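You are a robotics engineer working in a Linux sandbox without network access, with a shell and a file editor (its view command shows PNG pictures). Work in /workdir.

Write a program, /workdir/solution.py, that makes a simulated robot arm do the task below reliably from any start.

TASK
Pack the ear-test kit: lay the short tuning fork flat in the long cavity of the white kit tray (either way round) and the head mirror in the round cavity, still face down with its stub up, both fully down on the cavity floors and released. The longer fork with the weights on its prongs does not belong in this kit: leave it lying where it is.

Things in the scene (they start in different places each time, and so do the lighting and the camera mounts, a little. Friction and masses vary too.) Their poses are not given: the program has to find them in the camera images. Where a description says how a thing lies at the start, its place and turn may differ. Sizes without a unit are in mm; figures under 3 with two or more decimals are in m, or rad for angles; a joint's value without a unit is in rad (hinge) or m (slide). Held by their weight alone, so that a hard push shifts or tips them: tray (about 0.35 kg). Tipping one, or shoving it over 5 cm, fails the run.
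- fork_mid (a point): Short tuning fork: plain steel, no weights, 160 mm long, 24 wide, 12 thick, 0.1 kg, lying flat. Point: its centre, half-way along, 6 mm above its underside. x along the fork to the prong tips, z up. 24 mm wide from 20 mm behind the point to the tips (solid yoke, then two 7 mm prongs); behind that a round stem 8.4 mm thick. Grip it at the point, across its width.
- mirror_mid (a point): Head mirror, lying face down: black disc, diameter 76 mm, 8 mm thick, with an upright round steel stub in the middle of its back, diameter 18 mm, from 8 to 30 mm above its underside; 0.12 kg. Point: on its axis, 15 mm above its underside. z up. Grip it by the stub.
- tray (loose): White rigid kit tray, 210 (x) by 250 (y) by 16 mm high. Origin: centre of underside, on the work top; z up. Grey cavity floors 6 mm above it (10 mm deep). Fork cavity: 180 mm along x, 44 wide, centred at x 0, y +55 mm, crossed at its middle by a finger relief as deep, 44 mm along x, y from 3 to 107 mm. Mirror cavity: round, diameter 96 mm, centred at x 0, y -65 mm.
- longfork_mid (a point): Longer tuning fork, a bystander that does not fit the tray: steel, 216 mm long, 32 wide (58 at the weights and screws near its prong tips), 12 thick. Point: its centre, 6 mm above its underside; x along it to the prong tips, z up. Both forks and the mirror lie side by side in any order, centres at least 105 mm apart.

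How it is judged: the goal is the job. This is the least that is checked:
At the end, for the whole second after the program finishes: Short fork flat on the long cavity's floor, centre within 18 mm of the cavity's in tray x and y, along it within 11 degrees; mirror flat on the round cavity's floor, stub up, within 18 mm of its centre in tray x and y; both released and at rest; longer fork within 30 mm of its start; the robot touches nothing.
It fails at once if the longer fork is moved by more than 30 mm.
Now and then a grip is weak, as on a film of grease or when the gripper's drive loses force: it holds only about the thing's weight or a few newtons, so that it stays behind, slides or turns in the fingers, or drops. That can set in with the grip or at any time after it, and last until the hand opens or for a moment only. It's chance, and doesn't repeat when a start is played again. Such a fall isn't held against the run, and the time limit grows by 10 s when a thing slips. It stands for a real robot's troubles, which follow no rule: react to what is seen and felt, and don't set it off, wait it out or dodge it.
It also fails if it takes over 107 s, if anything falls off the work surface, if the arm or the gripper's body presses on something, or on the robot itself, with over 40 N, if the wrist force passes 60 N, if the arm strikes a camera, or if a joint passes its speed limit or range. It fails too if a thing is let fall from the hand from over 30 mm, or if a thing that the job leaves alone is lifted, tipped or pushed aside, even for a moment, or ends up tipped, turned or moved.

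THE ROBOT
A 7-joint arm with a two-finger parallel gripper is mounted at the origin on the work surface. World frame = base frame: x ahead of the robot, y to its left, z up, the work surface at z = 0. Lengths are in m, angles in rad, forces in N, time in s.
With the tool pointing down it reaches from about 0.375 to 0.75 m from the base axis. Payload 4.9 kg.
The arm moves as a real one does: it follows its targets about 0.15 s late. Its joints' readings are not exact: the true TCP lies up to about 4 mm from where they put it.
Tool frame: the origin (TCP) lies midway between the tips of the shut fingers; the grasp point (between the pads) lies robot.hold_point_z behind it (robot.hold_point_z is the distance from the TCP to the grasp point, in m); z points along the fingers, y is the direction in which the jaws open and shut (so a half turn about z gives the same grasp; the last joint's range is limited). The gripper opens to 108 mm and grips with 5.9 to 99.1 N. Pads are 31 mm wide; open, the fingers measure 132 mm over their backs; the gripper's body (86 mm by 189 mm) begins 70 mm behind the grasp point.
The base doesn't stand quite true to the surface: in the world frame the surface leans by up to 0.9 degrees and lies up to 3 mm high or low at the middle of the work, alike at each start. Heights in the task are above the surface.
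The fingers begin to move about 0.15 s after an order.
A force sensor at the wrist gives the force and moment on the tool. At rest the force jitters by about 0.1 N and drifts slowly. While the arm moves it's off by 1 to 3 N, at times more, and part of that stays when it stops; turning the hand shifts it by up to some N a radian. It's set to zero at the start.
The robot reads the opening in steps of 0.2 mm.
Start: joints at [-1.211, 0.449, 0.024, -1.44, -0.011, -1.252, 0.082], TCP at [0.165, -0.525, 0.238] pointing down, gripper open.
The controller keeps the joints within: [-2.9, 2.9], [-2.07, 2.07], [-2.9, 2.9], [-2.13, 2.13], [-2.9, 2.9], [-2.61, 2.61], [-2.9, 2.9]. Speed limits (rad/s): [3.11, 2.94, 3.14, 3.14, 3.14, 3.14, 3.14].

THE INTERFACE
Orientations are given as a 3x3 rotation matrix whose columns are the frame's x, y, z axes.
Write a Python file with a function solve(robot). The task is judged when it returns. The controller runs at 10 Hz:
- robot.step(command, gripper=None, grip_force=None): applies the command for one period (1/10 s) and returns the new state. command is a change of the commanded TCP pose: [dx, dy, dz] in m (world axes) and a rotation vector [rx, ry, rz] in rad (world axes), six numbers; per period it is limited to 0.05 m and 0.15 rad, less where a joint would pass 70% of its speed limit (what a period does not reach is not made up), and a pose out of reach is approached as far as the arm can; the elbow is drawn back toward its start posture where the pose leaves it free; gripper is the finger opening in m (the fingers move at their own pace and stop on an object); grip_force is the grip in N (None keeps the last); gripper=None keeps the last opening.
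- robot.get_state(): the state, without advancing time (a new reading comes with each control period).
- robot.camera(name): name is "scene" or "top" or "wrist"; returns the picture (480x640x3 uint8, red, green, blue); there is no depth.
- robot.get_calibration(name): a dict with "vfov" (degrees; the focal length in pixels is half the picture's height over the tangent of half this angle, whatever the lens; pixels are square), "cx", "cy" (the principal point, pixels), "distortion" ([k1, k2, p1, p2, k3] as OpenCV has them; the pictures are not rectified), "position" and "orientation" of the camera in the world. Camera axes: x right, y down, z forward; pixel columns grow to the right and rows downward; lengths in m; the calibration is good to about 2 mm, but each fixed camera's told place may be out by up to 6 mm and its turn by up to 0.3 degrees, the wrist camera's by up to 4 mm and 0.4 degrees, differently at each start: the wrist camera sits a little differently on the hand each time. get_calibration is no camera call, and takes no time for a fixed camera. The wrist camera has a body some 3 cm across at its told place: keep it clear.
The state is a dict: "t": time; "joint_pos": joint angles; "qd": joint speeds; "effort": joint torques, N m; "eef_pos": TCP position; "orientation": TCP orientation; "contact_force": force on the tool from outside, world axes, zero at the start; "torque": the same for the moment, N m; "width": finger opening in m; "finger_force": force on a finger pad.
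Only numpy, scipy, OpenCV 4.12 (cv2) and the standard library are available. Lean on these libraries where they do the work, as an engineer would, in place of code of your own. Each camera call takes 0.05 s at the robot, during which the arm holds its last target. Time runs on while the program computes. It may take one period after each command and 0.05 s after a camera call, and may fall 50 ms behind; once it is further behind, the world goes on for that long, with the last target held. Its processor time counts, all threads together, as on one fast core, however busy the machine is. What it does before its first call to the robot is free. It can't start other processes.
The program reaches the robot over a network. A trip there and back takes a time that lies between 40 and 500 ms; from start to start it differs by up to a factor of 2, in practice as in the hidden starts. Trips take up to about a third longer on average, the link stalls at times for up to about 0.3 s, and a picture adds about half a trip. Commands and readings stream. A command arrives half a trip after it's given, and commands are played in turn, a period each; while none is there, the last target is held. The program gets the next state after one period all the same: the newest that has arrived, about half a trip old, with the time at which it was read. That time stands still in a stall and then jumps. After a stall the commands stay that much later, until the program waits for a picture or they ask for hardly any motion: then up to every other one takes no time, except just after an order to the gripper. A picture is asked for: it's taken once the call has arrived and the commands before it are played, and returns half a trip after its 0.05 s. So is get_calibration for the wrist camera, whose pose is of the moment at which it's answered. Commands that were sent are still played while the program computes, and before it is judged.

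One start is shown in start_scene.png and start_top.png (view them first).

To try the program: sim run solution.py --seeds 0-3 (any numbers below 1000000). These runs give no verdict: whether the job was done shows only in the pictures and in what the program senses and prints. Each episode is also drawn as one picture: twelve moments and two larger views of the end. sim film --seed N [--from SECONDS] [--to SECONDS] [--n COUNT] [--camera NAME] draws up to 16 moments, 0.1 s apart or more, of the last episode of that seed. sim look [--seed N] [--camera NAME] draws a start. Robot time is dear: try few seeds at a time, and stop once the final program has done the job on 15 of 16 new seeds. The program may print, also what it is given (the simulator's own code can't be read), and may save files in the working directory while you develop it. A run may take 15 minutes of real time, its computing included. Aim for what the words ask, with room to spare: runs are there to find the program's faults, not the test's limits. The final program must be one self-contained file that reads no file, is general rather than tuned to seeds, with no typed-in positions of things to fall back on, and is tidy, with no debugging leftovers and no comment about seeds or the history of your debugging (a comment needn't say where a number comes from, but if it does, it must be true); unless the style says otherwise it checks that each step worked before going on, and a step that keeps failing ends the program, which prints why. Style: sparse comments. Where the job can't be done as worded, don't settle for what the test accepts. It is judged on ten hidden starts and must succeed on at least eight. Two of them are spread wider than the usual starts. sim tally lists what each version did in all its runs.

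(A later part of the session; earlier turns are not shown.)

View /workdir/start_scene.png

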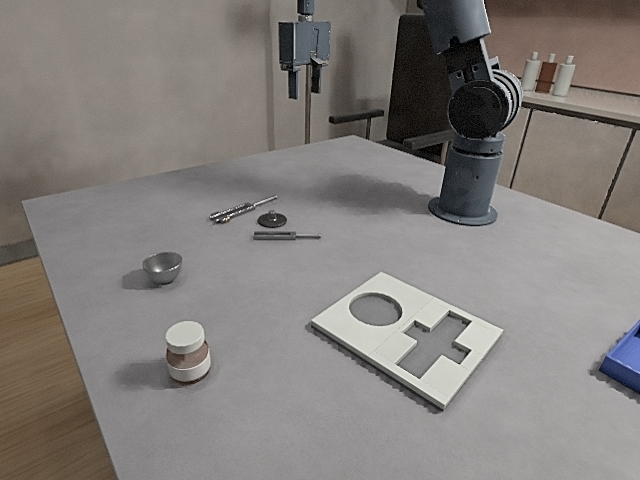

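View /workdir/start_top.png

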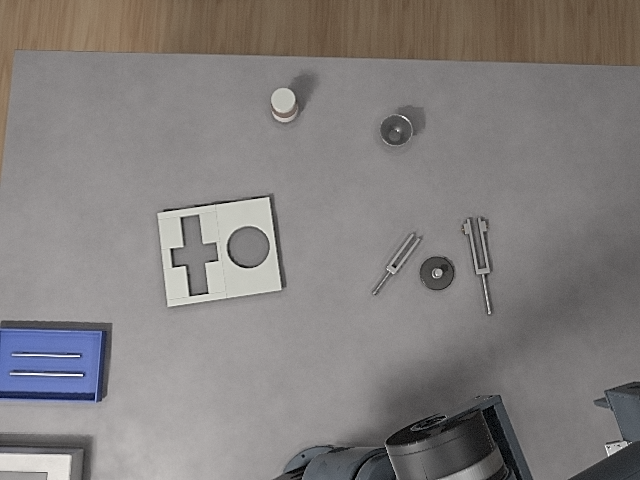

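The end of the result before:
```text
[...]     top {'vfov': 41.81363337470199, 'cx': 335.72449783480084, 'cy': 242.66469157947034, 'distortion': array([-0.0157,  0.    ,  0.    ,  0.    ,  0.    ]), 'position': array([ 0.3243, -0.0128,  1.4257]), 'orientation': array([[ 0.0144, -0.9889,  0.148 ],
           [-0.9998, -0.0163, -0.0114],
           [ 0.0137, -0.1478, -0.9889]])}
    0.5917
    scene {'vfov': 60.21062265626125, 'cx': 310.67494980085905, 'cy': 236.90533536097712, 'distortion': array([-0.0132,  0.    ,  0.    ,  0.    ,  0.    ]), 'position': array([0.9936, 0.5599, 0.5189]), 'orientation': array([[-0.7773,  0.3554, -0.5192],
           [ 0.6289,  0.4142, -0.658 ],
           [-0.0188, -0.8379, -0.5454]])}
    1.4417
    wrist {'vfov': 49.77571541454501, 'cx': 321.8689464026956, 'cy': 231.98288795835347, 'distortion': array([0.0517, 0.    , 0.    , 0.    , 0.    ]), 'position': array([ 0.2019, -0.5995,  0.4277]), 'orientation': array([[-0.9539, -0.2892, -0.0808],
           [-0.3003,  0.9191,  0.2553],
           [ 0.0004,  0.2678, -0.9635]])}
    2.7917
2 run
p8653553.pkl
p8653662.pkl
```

```bash
cd /workdir; cat > t1.py <<'E'
import pickle,cv2,numpy as np,glob
for f in sorted(glob.glob('data/p*.pkl')):
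    D=pickle.load(open(f,'rb')); im,c=D['top']; print(f,c['position'])
    F=240/np.tan(np.radians(c['vfov'])/2);K=np.array([[F,0,c['cx']],[0,F,c['cy']],[0,0,1]])
    if c['position'][0]<0.32:
        for n,p in dict(fork=(357,204),mirror=(510,252),tray=(196,230),long=(412,224)).items():
            u=cv2.undistortPoints(np.array([[p]],float),K,c['distortion'])[0,0]
            d=c['orientation']@[*u,1]; print(n,c['position']+d*(0.012-c['position'][2])/d[2])
        cv2.imwrite('m.png',cv2.resize(im[150:300,300:560,::-1],None,fx=5,fy=5,interpolation=cv2.INTER_CUBIC))
E
python3 t1.py
```

View /workdir/m.png

```text
data/p8653553.pkl [ 0.32432173 -0.01275129  1.42574653]
data/p8653662.pkl [ 0.3129112  -0.02965694  1.42024182]
fork [ 0.61648997 -0.065095    0.012     ]
mirror [ 0.49811264 -0.40741111  0.012     ]
tray [0.56436684 0.30378845 0.012     ]
long [ 0.5671994  -0.18896417  0.012     ]
```

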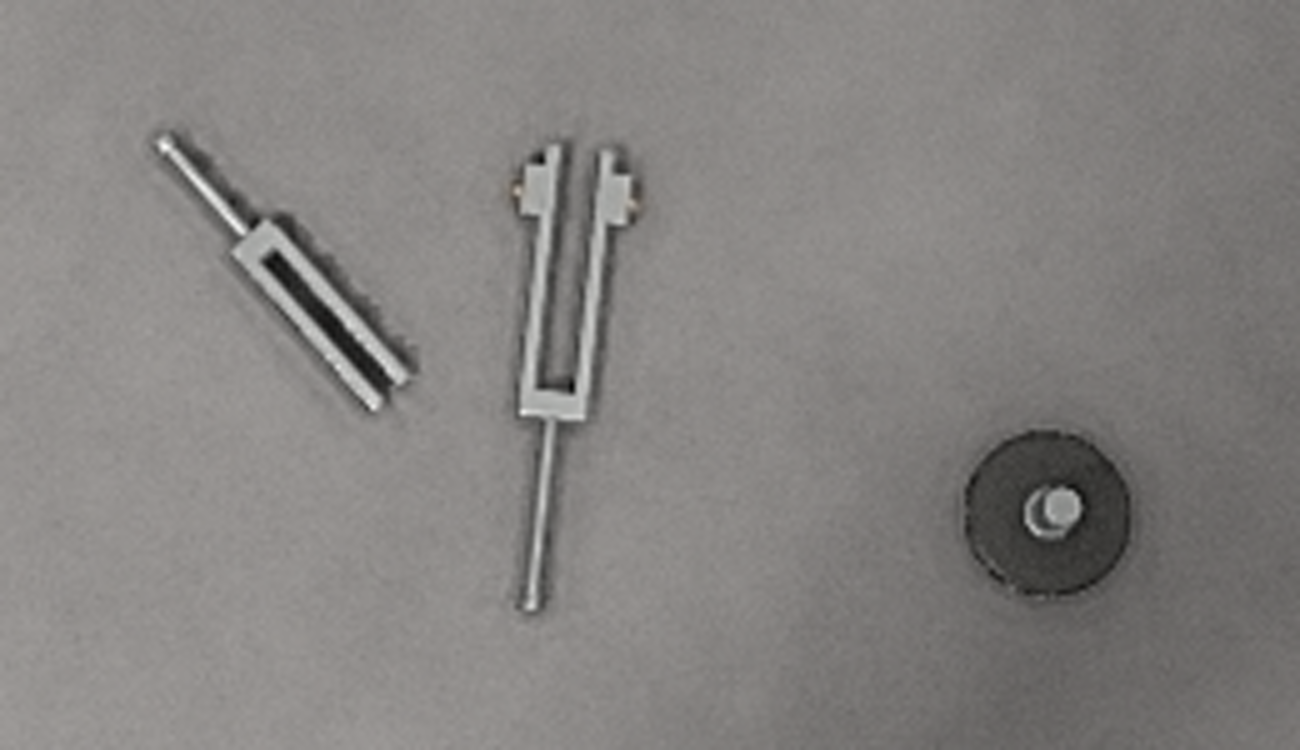

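```bash
cd /workdir; cat > probe2.py <<'E'
import numpy as np, pickle, time
from scipy.spatial.transform import Rotation as Rot
def down(y): 
    c,s=np.cos(y),np.sin(y); return np.array([[c,s,0],[s,-c,0],[0,0,-1.]])
def solve(robot):
    np.set_printoptions(precision=4,suppress=True)
    s=robot.get_state(); P=s['eef_pos'].copy(); R=s['orientation'].copy()
    L=[];I=[]
    def step(p,r,**k):
        nonlocal P,R,s
        s=robot.step(np.r_[p-P,Rot.from_matrix(r@R.T).as_rotvec()],**k); P=p.copy();R=r.copy(); L.append((P,R,s))
    def move(p,yaw,v=0.3,**k):
        p=np.array(p,float);p0=P.copy();r0=R.copy();rv=Rot.from_matrix(down(yaw)@R.T).as_rotvec()
        n=int(np.ceil(15*max(np.linalg.norm(p-p0)/v,np.linalg.norm(rv)/1.2)))+1
        for i in range(1,n+1):
            u=i/n;u=u*u*(3-2*u); step(p0+u*(p-p0),Rot.from_rotvec(rv*u).as_matrix()@r0,**k)
    def hold(n,**k):
        for i in range(n): step(P,R,**k)
    def pic(n):
        hold(3);t=s['t']; im=robot.camera('wrist'); s1=robot.get_state(); c=robot.get_calibration('wrist'); s2=robot.get_state(); I.append((n,im,c,s2))
        print(n,t,s1['t'],s2['t'],(s1['eef_pos']-P)*1e3,(s2['eef_pos']-P)*1e3,s2['contact_force'],s2['width'])
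    def touch():
        hold(6);f0=s['contact_force'][2]
        for i in range(60):
            step(P-[0,0,0.0005],R)
            if s['contact_force'][2]-f0>3: break
        hold(6)
        for p,r,q in L[-12:]: print(' ',round(q['t'],2),round(p[2]*1e3,1),round(q['eef_pos'][2]*1e3,2),q['contact_force'])
    pic('start')
    move([0.498,-0.407,0.12],-0.6); pic('mirror')
    move([0.498,-0.407,0.06],-0.6,gripper=0.044); pic('mirror low')
    move([0.616,-0.065,0.12],0.75); pic('fork')
    move([0.616,-0.065,0.06],0.75); pic('forklow')
    move([0.564,0.304,0.12],0.2); pic('tray')
    move([0.564,0.304,0.2],0.2); pic('trayhi')
    move([0.5,0.05,0.1],0); move([0.5,0.05,0.012],0); touch(); pic('touch')
    move([0.5,0.05,0.05],0);move([0.42,-0.3,0.05],0); move([0.42,-0.3,0.012],0); touch()
    move([0.42,-0.3,0.05],0);move([0.45,0.05,0.06],0);move([0.68,0.08,0.06],0); move([0.68,0.08,0.012],0); touch()
    move([0.68,0.08,0.1],0)
    pickle.dump((L,I),open('data/q1.pkl','wb'))
E
sim run probe2.py --seeds 1; python3 -c "
import cv2,numpy as np,pickle
L,I=pickle.load(open('data/q1.pkl','rb'))
I=[i[1][...,::-1] for i in I[1:7]]
cv2.imwrite('m.png',np.vstack([np.hstack(I[2*r:2*r+2]) for r in range(3)]))"
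```

View /workdir/m.png

```text
seed 1: stopped at 25.97 s: the force at the wrist passed 60 N (25.97 s)
  peaks (forces smoothed over 0.04 s; joint_speed as a share of its limit): {'wrist_N': 60.3, 'joint_speed': 0.25}
  printed:
    start 0.0 0.8917 1.575 [ 0.0004 -0.0017  0.0133] [-0.0072 -0.0091  0.0168] [ 0.0823  0.0081 -0.0742] 0.107576
    mirror 3.95 4.85 5.4833 [-0.1548 -0.4472  0.3844] [ 0.0093 -0.1982  0.1472] [0.4489 0.9231 0.0556] 0.107576
    mirror low 6.1167 6.9917 7.6333 [-0.1696 -0.0818  0.4515] [ 0.0013 -0.1944  0.1544] [0.5901 0.966  0.1826] 0.04403
    fork 9.9333 10.95 11.475 [-0.1883 -0.2586  0.1313] [-0.0049 -0.2054  0.1713] [0.0349 2.1763 0.0056] 0.04403
    forklow 12.175 13.1667 13.7583 [ 0.0688 -0.0271  0.3741] [ 0.0145 -0.2262  0.1666] [-0.24    2.3773  0.2806] 0.04403
    tray 16.05 16.9583 17.5417 [ 0.0084 -0.2707  0.2442] [ 0.0164 -0.2744  0.1469] [0.1898 1.8184 0.1684] 0.04403
    trayhi 18.4833 19.4 20.0083 [-0.0472 -0.2202 -0.0201] [-0.0073 -0.1858  0.0207] [ 0.5235  1.7128 -0.1407] 0.04403
seed 1 drawn, picture: /workdir/pics/film_3_1.png
1 run
Traceback (most recent call last):
  File "<string>", line 3, in <module>
    L,I=pickle.load(open('data/q1.pkl','rb'))
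                    ~~~~^^^^^^^^^^^^^^^^^^^^
FileNotFoundError: [Errno 2] No such file or directory: 'data/q1.pkl'
```

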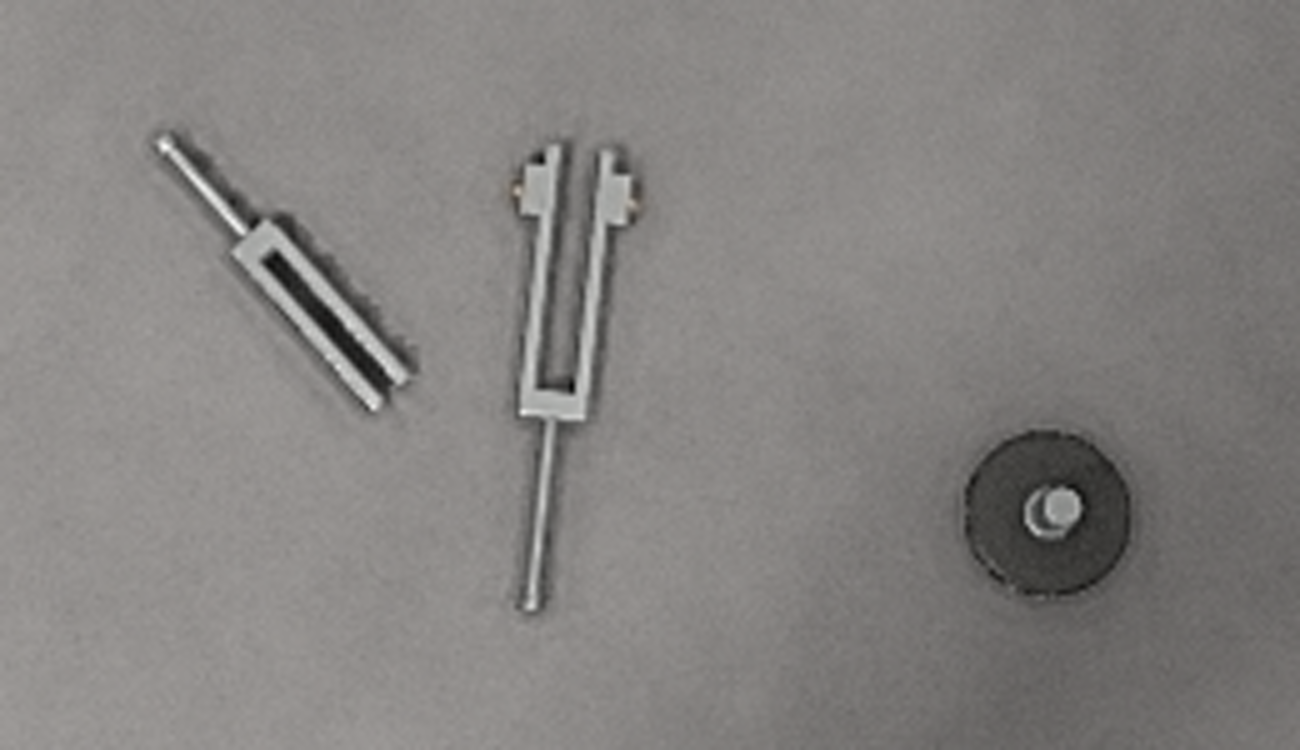

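```bash
cd /workdir; python3 - <<'E'
s=open('probe2.py').read()
s=s.replace("step(P-[0,0,0.0005],R)","step(P-[0,0,0.00015],R)").replace("range(60)","range(110)").replace("f0>3","f0>1.5")
s=s.replace("0.012],0); touch()","0.009],0); touch()")
s=s.replace("    def touch():\n","    def touch():\n        pickle.dump((L,I),open('data/q1.pkl','wb'))\n").replace("L[-12:]","L[-15:]")
s=s.replace("hold(3);t=s['t']; im=robot.camera('wrist'); s1=robot.get_state(); c=robot.get_calibration('wrist')","hold(3);t=s['t']; im=robot.camera('wrist'); s1=robot.get_state(); c=robot.get_calibration('wrist') if n=='start' else None")
open('probe2.py','w').write(s)
E
sim run probe2.py --seeds 1; python3 -c "
import cv2,numpy as np,pickle
L,I=pickle.load(open('data/q1.pkl','rb'))
I=[i[1][...,::-1] for i in I[1:7]]
cv2.imwrite('m.png',np.vstack([np.hstack(I[2*r:2*r+2]) for r in range(3)]))"
```

View /workdir/m.png

```text
seed 1: ran (44.13 s)
  peaks (forces smoothed over 0.04 s; joint_speed as a share of its limit): {'wrist_N': 26.26, 'joint_speed': 0.27}
  printed:
    start 0.0 0.8917 1.575 [ 0.0004 -0.0017  0.0133] [-0.0072 -0.0091  0.0168] [ 0.0823  0.0081 -0.0742] 0.107576
    mirror 3.95 4.85 4.85 [-0.1548 -0.4472  0.3844] [-0.1548 -0.4472  0.3844] [0.6595 0.8498 0.0626] 0.107576
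    mirror low 5.6 6.55 6.55 [ 0.0593 -0.1471  0.39  ] [ 0.0593 -0.1471  0.39  ] [0.5021 0.9761 0.0167] 0.04403
    fork 8.8583 9.8 9.8 [-0.154  -0.1957  0.1346] [-0.154  -0.1957  0.1346] [-0.2712  2.3919  0.2513] 0.04403
    forklow 10.5167 11.3583 11.3583 [ 0.2041 -0.0982  0.7189] [ 0.2041 -0.0982  0.7189] [0.0023 2.2989 0.143 ] 0.04403
    tray 13.7 14.6 14.6 [ 0.0693 -0.4239  0.211 ] [ 0.0693 -0.4239  0.211 ] [ 0.4196  1.8324 -0.0548] 0.04403
    trayhi 15.5083 16.55 16.55 [-0.023  -0.2028 -0.0032] [-0.023  -0.2028 -0.0032] [ 0.0414  1.8999 -0.0113] 0.04403
      19.99 7.9 9.58 [0.3557 1.4509 0.0931]
      20.09 7.8 9.33 [ 0.4465  1.584  -0.0701]
      20.19 7.6 9.09 [ 0.2727  1.5941 -0.025 ]
      20.35 7.5 8.78 [ 0.488   1.4523 -0.0792]
      20.43 7.3 8.65 [ 0.6051  1.6863 -0.1809]
      20.52 7.2 8.49 [ 0.5571  1.5772 -0.0106]
      20.62 7.0 8.36 [ 0.454   1.3271 -0.115 ]
      20.73 6.9 8.19 [0.3656 1.2702 0.0827]
      20.82 6.7 8.04 [0.4508 1.4471 0.1815]
      20.93 6.7 7.88 [0.5105 1.321  0.093 ]
      21.03 6.7 7.74 [0.3698 1.4552 0.0573]
      21.15 6.7 7.57 [ 0.4977  1.3223 -0.112 ]
      21.25 6.7 7.41 [0.7086 1.3417 0.012 ]
      21.37 6.7 7.24 [0.7045 1.4399 0.1139]
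      21.47 6.7 7.09 [0.4798 1.3803 0.0694]
    touch 21.7417 22.675 22.675 [ 0.0082 -0.1722  0.1082] [ 0.0082 -0.1722  0.1082] [0.5958 1.4791 0.2935] 0.04403
      31.62 0.6 1.75 [0.5193 1.5401 0.0979]
      31.73 0.4 1.56 [0.3275 1.5101 0.2204]
      31.82 0.3 1.44 [0.3354 1.6538 0.2732]
      31.9 0.1 1.35 [ 0.3523  1.5159 -0.0313]
      32.0 -0.0 1.22 [0.4583 1.6383 0.148 ]
      32.12 -0.2 1.05 [ 0.4343  1.6907 -0.0396]
      32.22 -0.3 0.89 [0.266  1.6104 0.1887]
      32.33 -0.5 0.72 [0.4635 1.619  0.1648]
      32.43 -0.6 0.6 [0.2318 1.989  2.724 ]
      32.52 -0.6 0.59 [-0.1106  2.2243  3.9774]
      32.62 -0.6 0.56 [-0.3832  2.6536  7.2855]
      32.67 -0.6 0.55 [-0.5608  2.788   8.3409]
      32.76 -0.6 0.54 [-0.6387  3.0677 10.4401]
      32.86 -0.6 0.53 [-0.9     3.1502 12.6836]
      32.89 -0.6 0.52 [-0.8689  3.499  13.4596]
      40.2 5.1 6.75 [0.4717 1.8169 0.1629]
      40.25 4.9 6.59 [0.5558 1.8112 0.3741]
      40.35 4.8 6.28 [0.3435 1.5478 0.2501]
      40.51 4.6 5.98 [0.4252 1.7855 0.1426]
      40.61 4.5 5.82 [0.4292 1.6225 0.2468]
      40.69 4.3 5.67 [0.3522 1.6722 0.2349]
      40.79 4.2 5.59 [0.0744 1.7847 1.747 ]
      40.84 4.0 5.58 [-0.2422  1.9404  2.6432]
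      40.94 3.9 5.54 [-0.9629  1.7449  5.0357]
      41.04 3.9 5.53 [-1.7012  1.8688  7.3595]
      41.21 3.9 5.52 [-2.5725  1.776   9.6841]
      41.33 3.9 5.5 [-3.2674  1.9558 11.9318]
      41.43 3.9 5.48 [-4.2683  2.032  14.7289]
      41.46 3.9 5.47 [-4.3518  1.816  15.7269]
      41.52 3.9 5.46 [-4.9682  1.9571 16.7256]
seed 1 drawn, picture: /workdir/pics/film_4_1.png
1 run
```

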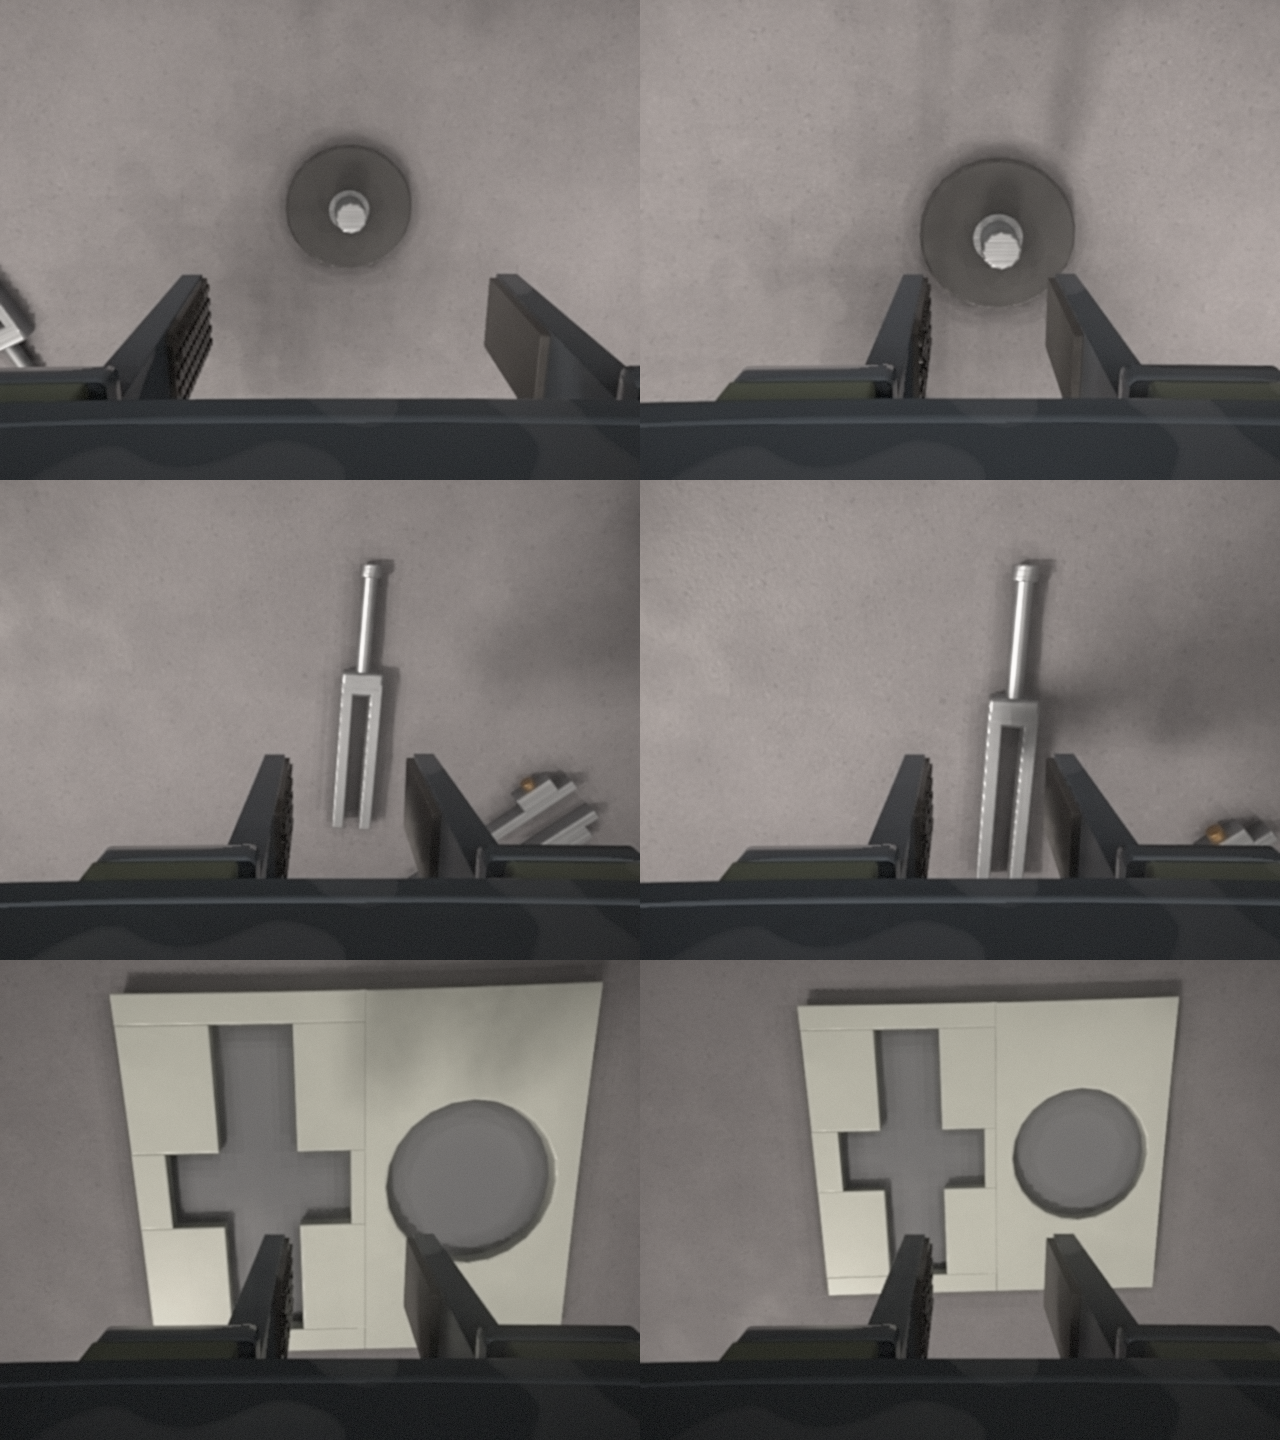

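```bash
cd /workdir; cat > t2.py <<'E'
import pickle,cv2,numpy as np,glob
np.set_printoptions(precision=4,suppress=True)
rows=[]
for f in sorted(glob.glob('data/p*.pkl')):
    D=pickle.load(open(f,'rb')); im,c=D['wrist']; s=D['s']
    R=s['orientation']; t=R.T@(c['position']-s['eef_pos']); Rc=R.T@c['orientation']; print(t,Rc)
    F=240/np.tan(np.radians(c['vfov'])/2);K=np.array([[F,0,c['cx']],[0,F,c['cy']],[0,0,1]])
    big=cv2.resize(np.clip(im[...,::-1]*1.7,0,255).astype('u1'),None,fx=6,fy=6,interpolation=cv2.INTER_CUBIC)
    P=np.array([[x,y*sg,0] for x in(.0155,-.0155) for y in (.054,.066) for sg in(1,-1)])
    uv=cv2.projectPoints((P-t)@Rc,np.zeros(3),np.zeros(3),K,c['distortion'])[0][:,0];print(uv)
    for u in uv: cv2.circle(big,tuple(((u+.5)*6).astype(int)),4,(0,0,255),-1)
    rows.append(np.hstack([big[250*6:380*6,120*6:250*6],big[250*6:380*6,450*6:580*6]]))
cv2.imwrite('m.png',np.vstack(rows))
L,I=pickle.load(open('data/q1.pkl','rb'))
for p,r,s in L:
    if 32<s['t']<34.5 or 19<s['t']<20.3: print(round(s['t'],2),round(p[2]*1e3,2),round(s['eef_pos'][2]*1e3,2),s['contact_force'])
E
python3 t2.py
```

View /workdir/m.png

```text
[ 0.0825 -0.0133 -0.1894] [[ 0.0011 -0.9636 -0.2673]
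 [ 1.      0.001   0.0007]
 [-0.0004 -0.2673  0.9636]]
[[496.0637 268.3758]
 [216.0831 267.9848]
 [527.6625 268.4864]
 [184.8329 268.008 ]
 [489.3241 341.5604]
 [220.0066 340.9734]
 [519.6813 341.8115]
 [189.9566 341.0937]]
[ 0.0825 -0.0133 -0.1894] [[ 0.0012 -0.9636 -0.2673]
 [ 1.      0.001   0.0007]
 [-0.0004 -0.2673  0.9636]]
[[496.0884 268.4002]
 [216.1138 268.0051]
 [527.6864 268.5113]
 [184.8643 268.0278]
 [489.3472 341.5831]
 [220.0344 340.9923]
 [519.7037 341.8346]
 [189.9849 341.1122]]
19.02 9.0 87.5 [0.3372 1.4893 1.249 ]
19.12 9.0 69.43 [ 0.4917  1.3039 -1.0337]
19.27 9.0 42.96 [ 1.1739  1.2828 -0.131 ]
19.35 9.0 27.81 [ 0.7781  1.6829 -1.3633]
19.43 8.85 18.46 [ 0.4332  1.4935 -1.0342]
19.52 8.7 13.06 [ 0.6703  1.2063 -0.3939]
19.62 8.55 10.43 [ 0.2989  1.4894 -0.1409]
19.73 8.4 9.96 [0.2461 1.694  0.0543]
19.88 8.25 9.85 [0.4931 1.59   0.0989]
19.98 8.1 9.61 [0.2831 1.4497 0.0571]
19.99 7.95 9.58 [0.3557 1.4509 0.0931]
20.09 7.8 9.33 [ 0.4465  1.584  -0.0701]
20.19 7.65 9.09 [ 0.2727  1.5941 -0.025 ]
32.12 -0.15 1.05 [ 0.4343  1.6907 -0.0396]
32.22 -0.3 0.89 [0.266  1.6104 0.1887]
32.33 -0.45 0.72 [0.4635 1.619  0.1648]
32.43 -0.6 0.6 [0.2318 1.989  2.724 ]
32.52 -0.6 0.59 [-0.1106  2.2243  3.9774]
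32.62 -0.6 0.56 [-0.3832  2.6536  7.2855]
32.67 -0.6 0.55 [-0.5608  2.788   8.3409]
32.76 -0.6 0.54 [-0.6387  3.0677 10.4401]
32.86 -0.6 0.53 [-0.9     3.1502 12.6836]
32.89 -0.6 0.52 [-0.8689  3.499  13.4596]
32.97 7.31 0.51 [-1.1244  3.5898 15.1984]
33.07 24.7 0.5 [-1.2686  4.0755 17.0164]
33.23 42.09 0.5 [-1.4017  4.0071 17.1191]
33.33 50.0 0.5 [-1.294   4.0316 17.2815]
33.37 50.08 0.5 [-1.3945  3.9383 17.2699]
33.47 50.31 0.5 [-1.3356  4.0148 17.3824]
33.68 50.67 0.52 [-0.0136  3.0087 13.4536]
33.8 51.14 4.36 [ 0.246   1.8019 -1.8123]
33.9 51.71 17.99 [ 0.391   1.4274 -0.4942]
34.0 52.36 35.32 [0.5769 0.6928 1.0343]
34.1 53.07 46.89 [0.2933 1.341  1.0526]
34.21 53.83 50.15 [0.6546 0.4449 0.4715]
34.31 54.61 49.65 [-0.1478  0.4813 -0.0901]
34.43 55.39 49.88 [ 0.6173  0.6367 -0.3992]
```

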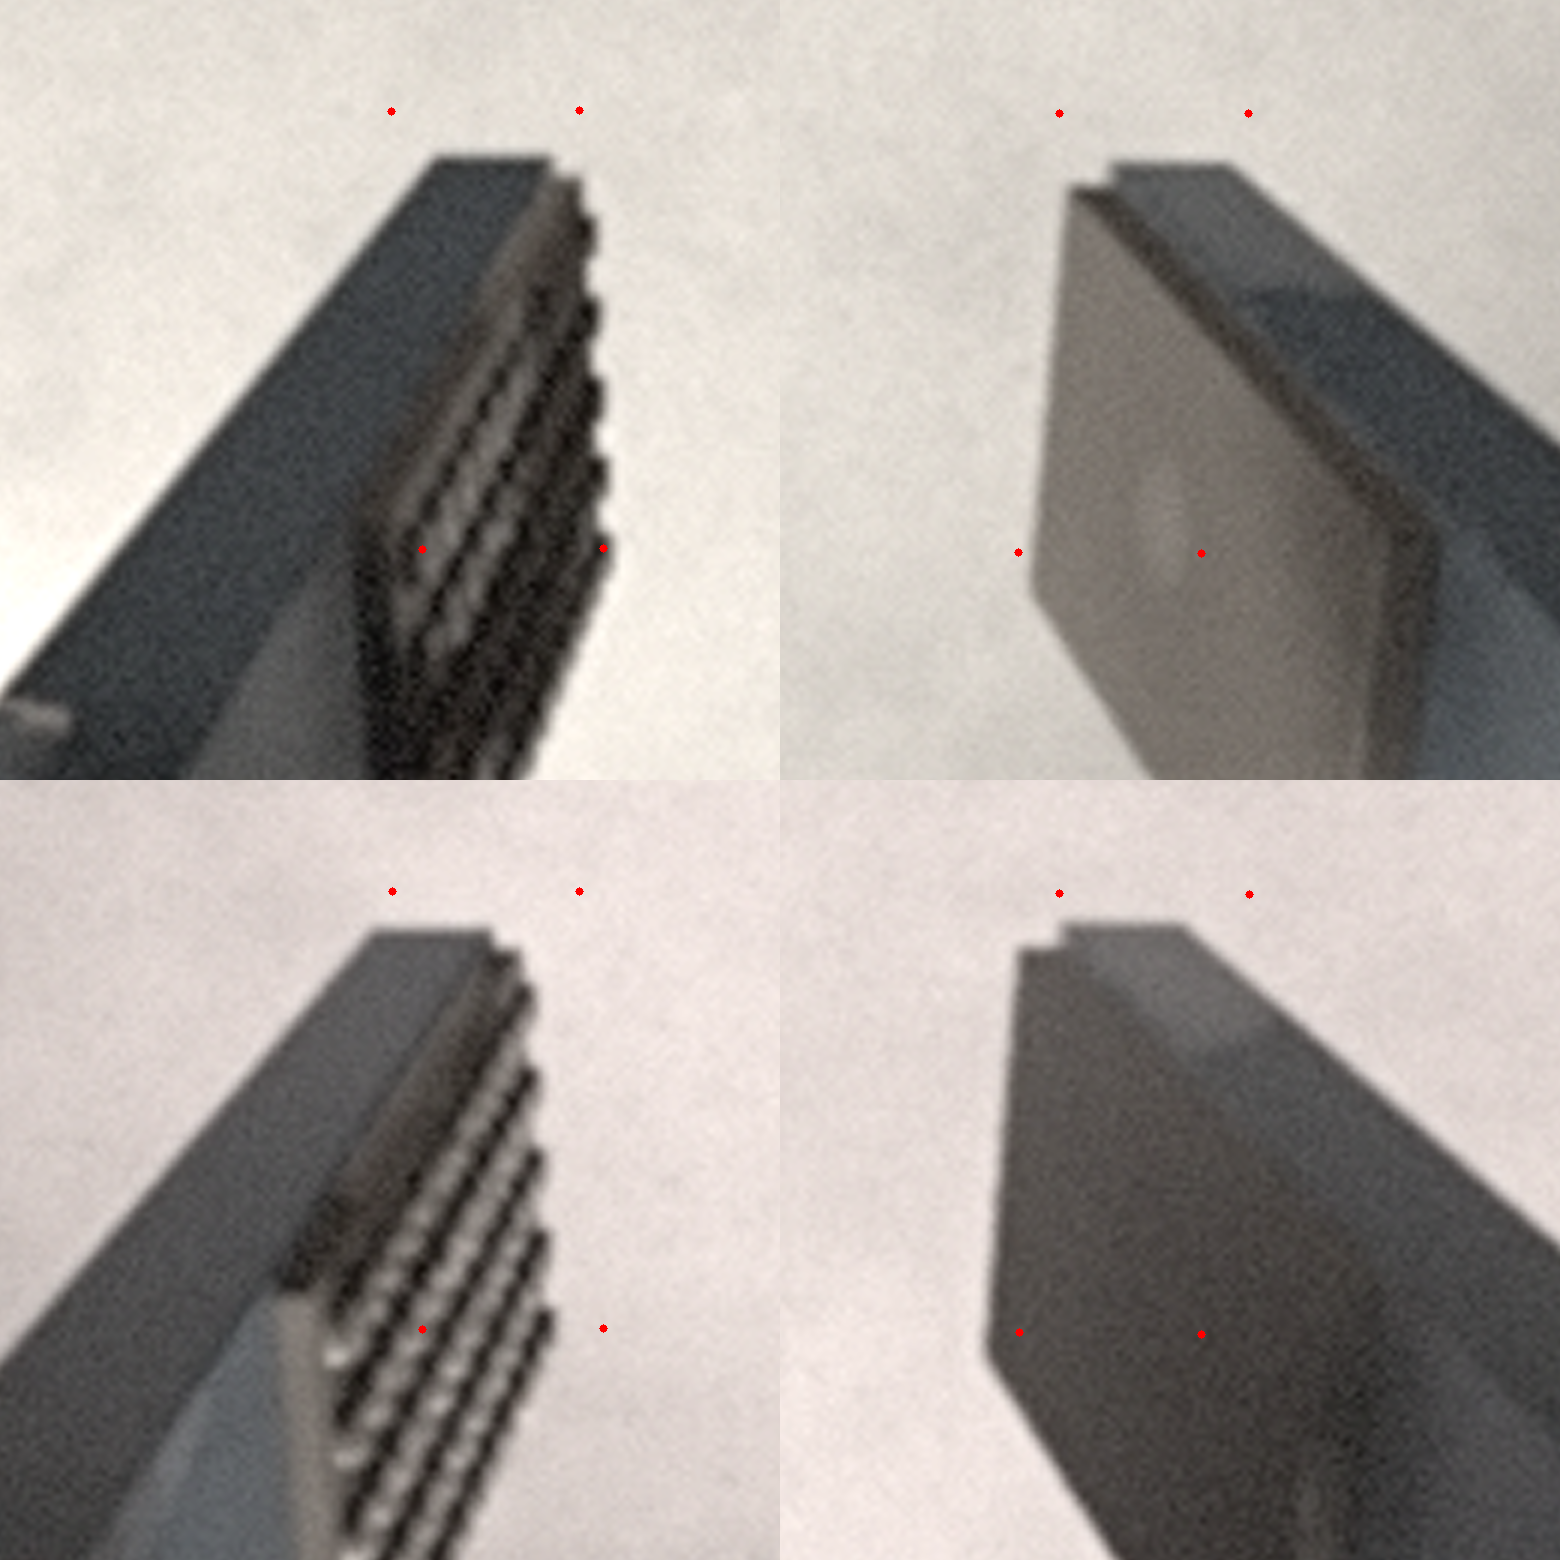

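```bash
cd /workdir; mkdir -p looks; for i in $(seq 1 12); do cp pics/look_$i.png looks/top_$i.png; done
time (for s in $(seq 1 48); do f=$(sim look --seed $s --camera wrist | awk '{print $2}'); mv $f looks/wrist_$s.png; done; for s in $(seq 13 48); do f=$(sim look --seed $s --camera top | awk '{print $2}'); mv $f looks/top_$s.png; done); sim tally
python3 -c "
import cv2,numpy as np
I=[cv2.resize(cv2.imread(f'looks/top_{i}.png')[40:420],None,fx=.5,fy=.5,interpolation=cv2.INTER_AREA) for i in range(13,49)]
cv2.imwrite('m.png',np.vstack([np.hstack(I[6*r:6*r+6]) for r in range(6)]))
I=[cv2.resize(cv2.imread(f'looks/wrist_{i}.png'),None,fx=.4,fy=.4,interpolation=cv2.INTER_AREA) for i in range(1,49)]
cv2.imwrite('m2.png',np.vstack([np.hstack(I[8*r:8*r+8]) for r in range(6)]))"
```

View /workdir/m.png

View /workdir/m2.png

```text
version 1, probe.py: 2 runs, on seeds 1-2; peak wrist force 0 N, highest fall 0 mm, largest shift of a thing to be left alone 0 mm
version 2, probe2.py: 1 runs, on seeds 1; peak wrist force 60 N, highest fall 0 mm, largest shift of a thing to be left alone 0 mm
version 3, probe2.py: 1 runs, on seeds 1; peak wrist force 26 N, highest fall 0 mm, largest shift of a thing to be left alone 0 mm
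The program as it stands hasn't run.

real	1m5.795s
user	0m2.162s
sys	0m0.515s
```

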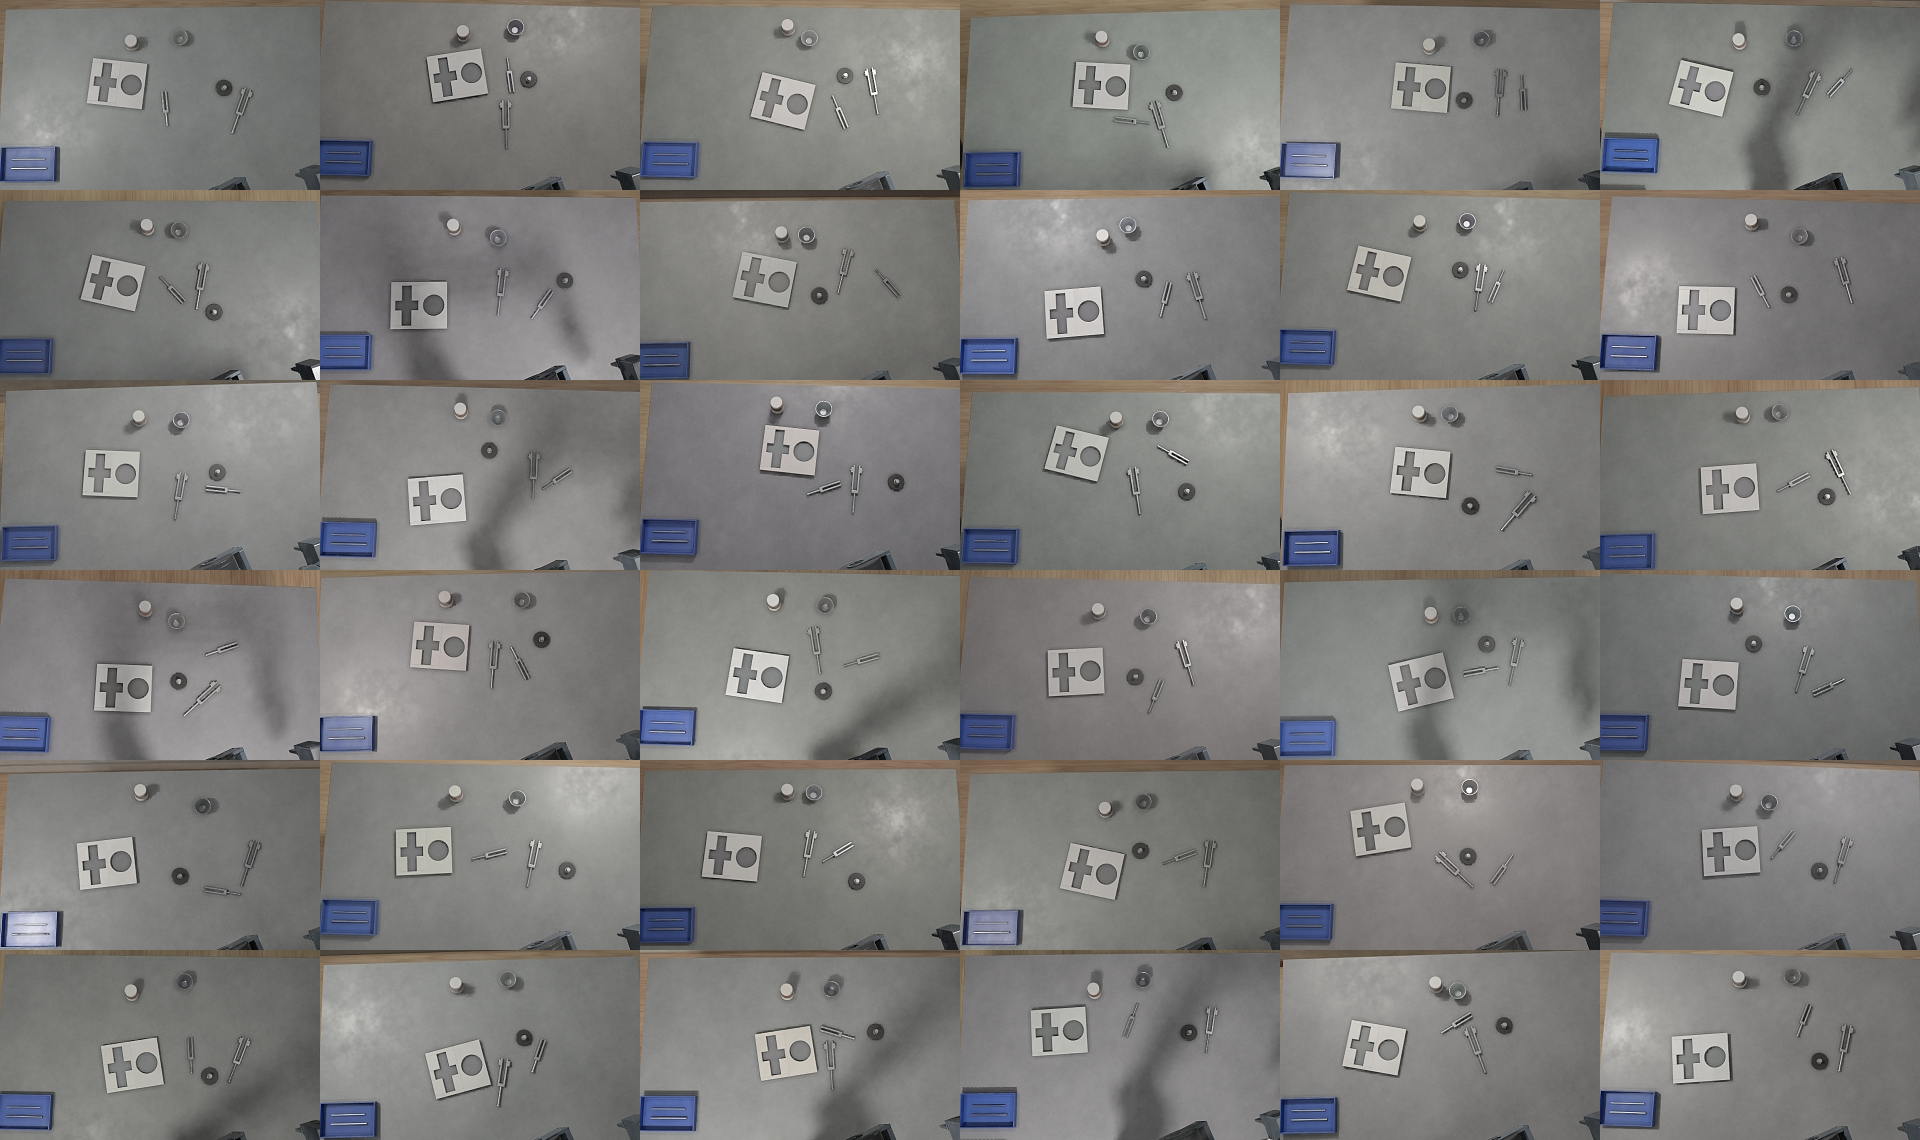

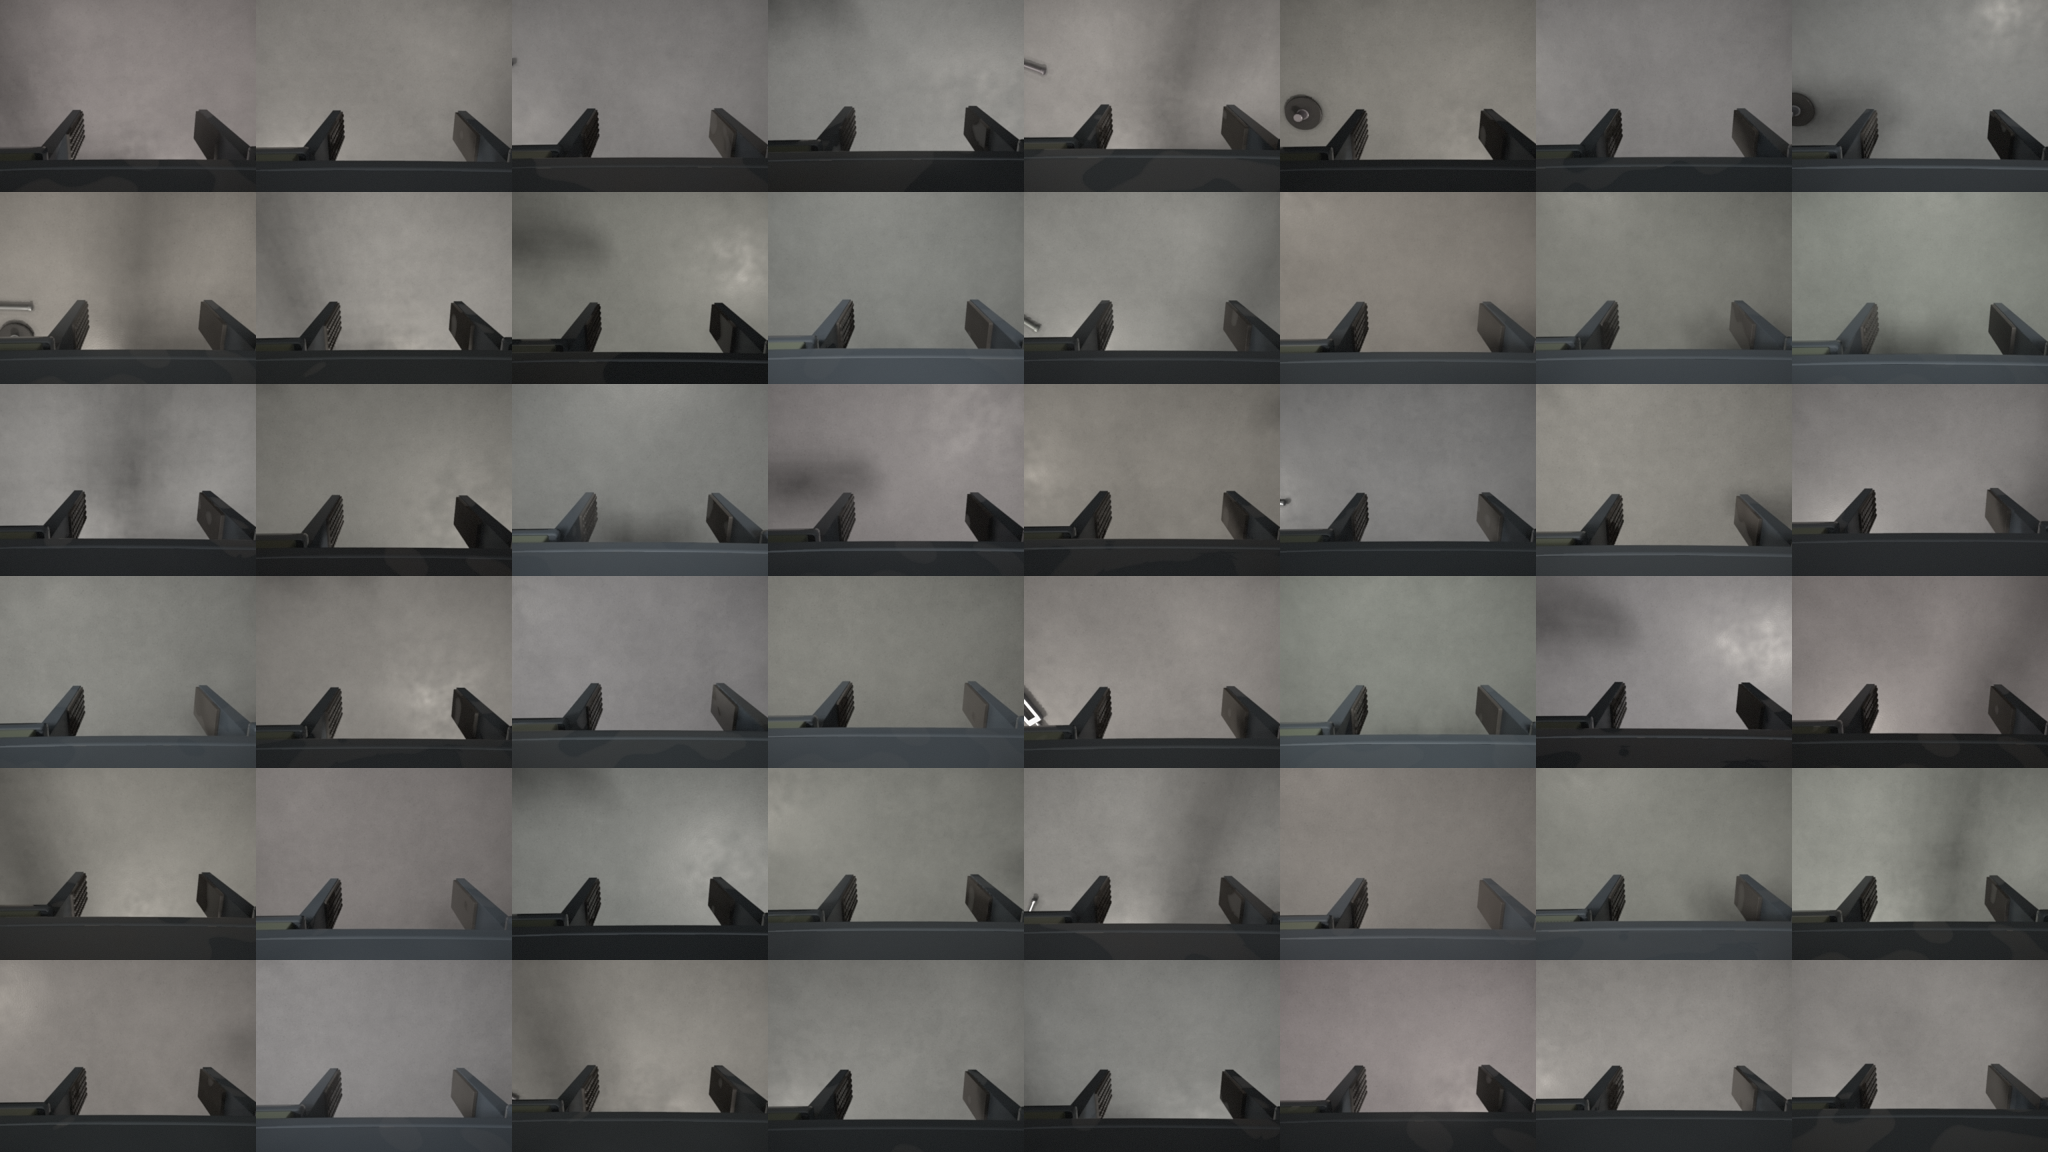

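```bash
cd /workdir; cat > t3.py <<'E'
import pickle,cv2,numpy as np,glob
from scipy import ndimage as ni
np.set_printoptions(precision=3,suppress=True,linewidth=150)
D=pickle.load(open(sorted(glob.glob('data/p*.pkl'))[0],'rb')); im,c=D['wrist']; s=D['s']
R=s['orientation']; t=R.T@(c['position']-s['eef_pos']); Rc=R.T@c['orientation']
F=240/np.tan(np.radians(c['vfov'])/2);K=np.array([[F,0,c['cx']],[0,F,c['cy']],[0,0,1]])
def sub(p):
    i=np.argmax(p[1:-1])+1; a,b,d=p[i-1:i+2]; return i+0.5*(a-d)/(a-2*b+d)
def feats(im,u0=(194,506)):
    g=cv2.GaussianBlur(cv2.undistort(cv2.cvtColor(im,cv2.COLOR_BGR2GRAY),K,c['distortion']).astype('f4'),(0,0),1.0)
    gy,gx=np.gradient(g); out=[]
    for u,sg in zip(u0,(-1,1)):
        b=cv2.blur(-gy,(15,1))[255:290,u-16:u+16]; v,uu=np.unravel_index(b.argmax(),b.shape); v+=255;uu+=u-16
        vt=v-4+sub(-gy[v-4:v+5,uu-4:uu+5].mean(1))
        rows=np.arange(v+6,v+60);us=[]
        for r in rows:
            e=int(uu+sg*9+(r-v)*(-0.8 if sg<0 else 1.2)); us.append(e-9+sub(sg*gx[r,e-9:e+10]))
        us=np.array(us);p=np.polyfit(rows-vt,us,1);k=abs(np.polyval(p,rows-vt)-us)<0.7
        if k.sum()<30: return None
        p=np.polyfit(rows[k]-vt,us[k],1); out.append([p[1],vt,p[0]])
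    return np.array(out)
def ray(u,v): return Rc@np.array([(u-K[0,2])/F,(v-K[1,2])/F,1])
def at(u,v,ax,val): d=ray(u,v); return t+d*(val-t[ax])/d[ax]
A=[]
for i in range(1,49):
    f=feats(cv2.imread(f'looks/wrist_{i}.png'))
    if f is None: print('skip',i); continue
    P=[at(u,v,2,0) for u,v,_ in f]; a=(P[0][0]+P[1][0])/2
    Q=[at(u+k*60,v+60,0,p[0]) for (u,v,k),p in zip(f,P)]
    A.append(np.r_[P[0][:2],P[1][:2],Q[0][1:],Q[1][1:],P[1][1]-P[0][1]]*1e3)
A=np.array(A);print(A[:6]);print(A.mean(0),A.std(0),A.min(0),A.max(0),sep='\n')
L,I=pickle.load(open('data/q1.pkl','rb'))
for n,im,_,s in I:
    f=feats(im[...,::-1].copy(),(194,506) if s['width']>.1 else (276,424))
    if f is not None: print(n,s['width'],np.array([at(u,v,2,0) for u,v,_ in f]).ravel()*1e3)
E
python3 t3.py
```

```text
[[ 12.901 -67.3    13.477  61.975 -69.174 -50.968  63.86  -51.173 129.276]
 [ 12.386 -63.38   12.182  65.062 -65.412 -50.744  66.627 -50.612 128.442]
 [ 14.346 -64.85   14.827  65.024 -66.708 -51.606  67.12  -51.774 129.874]
 [ 16.425 -63.588  17.164  63.194 -65.519 -52.563  65.195 -52.863 126.782]
 [ 18.459 -62.855  18.379  64.728 -64.846 -53.546  66.572 -53.452 127.583]
 [ 13.481 -63.989  14.107  66.732 -65.874 -51.221  68.657 -51.45  130.721]]
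[ 14.73  -64.68   14.982  64.261 -66.62  -51.802  66.028 -51.867 128.941]
[2.043 1.62  2.045 1.773 1.603 0.939 1.753 0.939 1.218]
[ 11.455 -68.836  11.255  60.32  -70.922 -53.897  62.414 -53.897 126.714]
[ 19.16  -61.184  19.266  67.962 -63.334 -50.349  69.649 -50.221 131.034]
start 0.107576 [ 12.905 -67.307   0.     13.483  61.976   0.   ]
mirror 0.107576 [ 12.931 -67.293   0.     13.485  61.983   0.   ]
```

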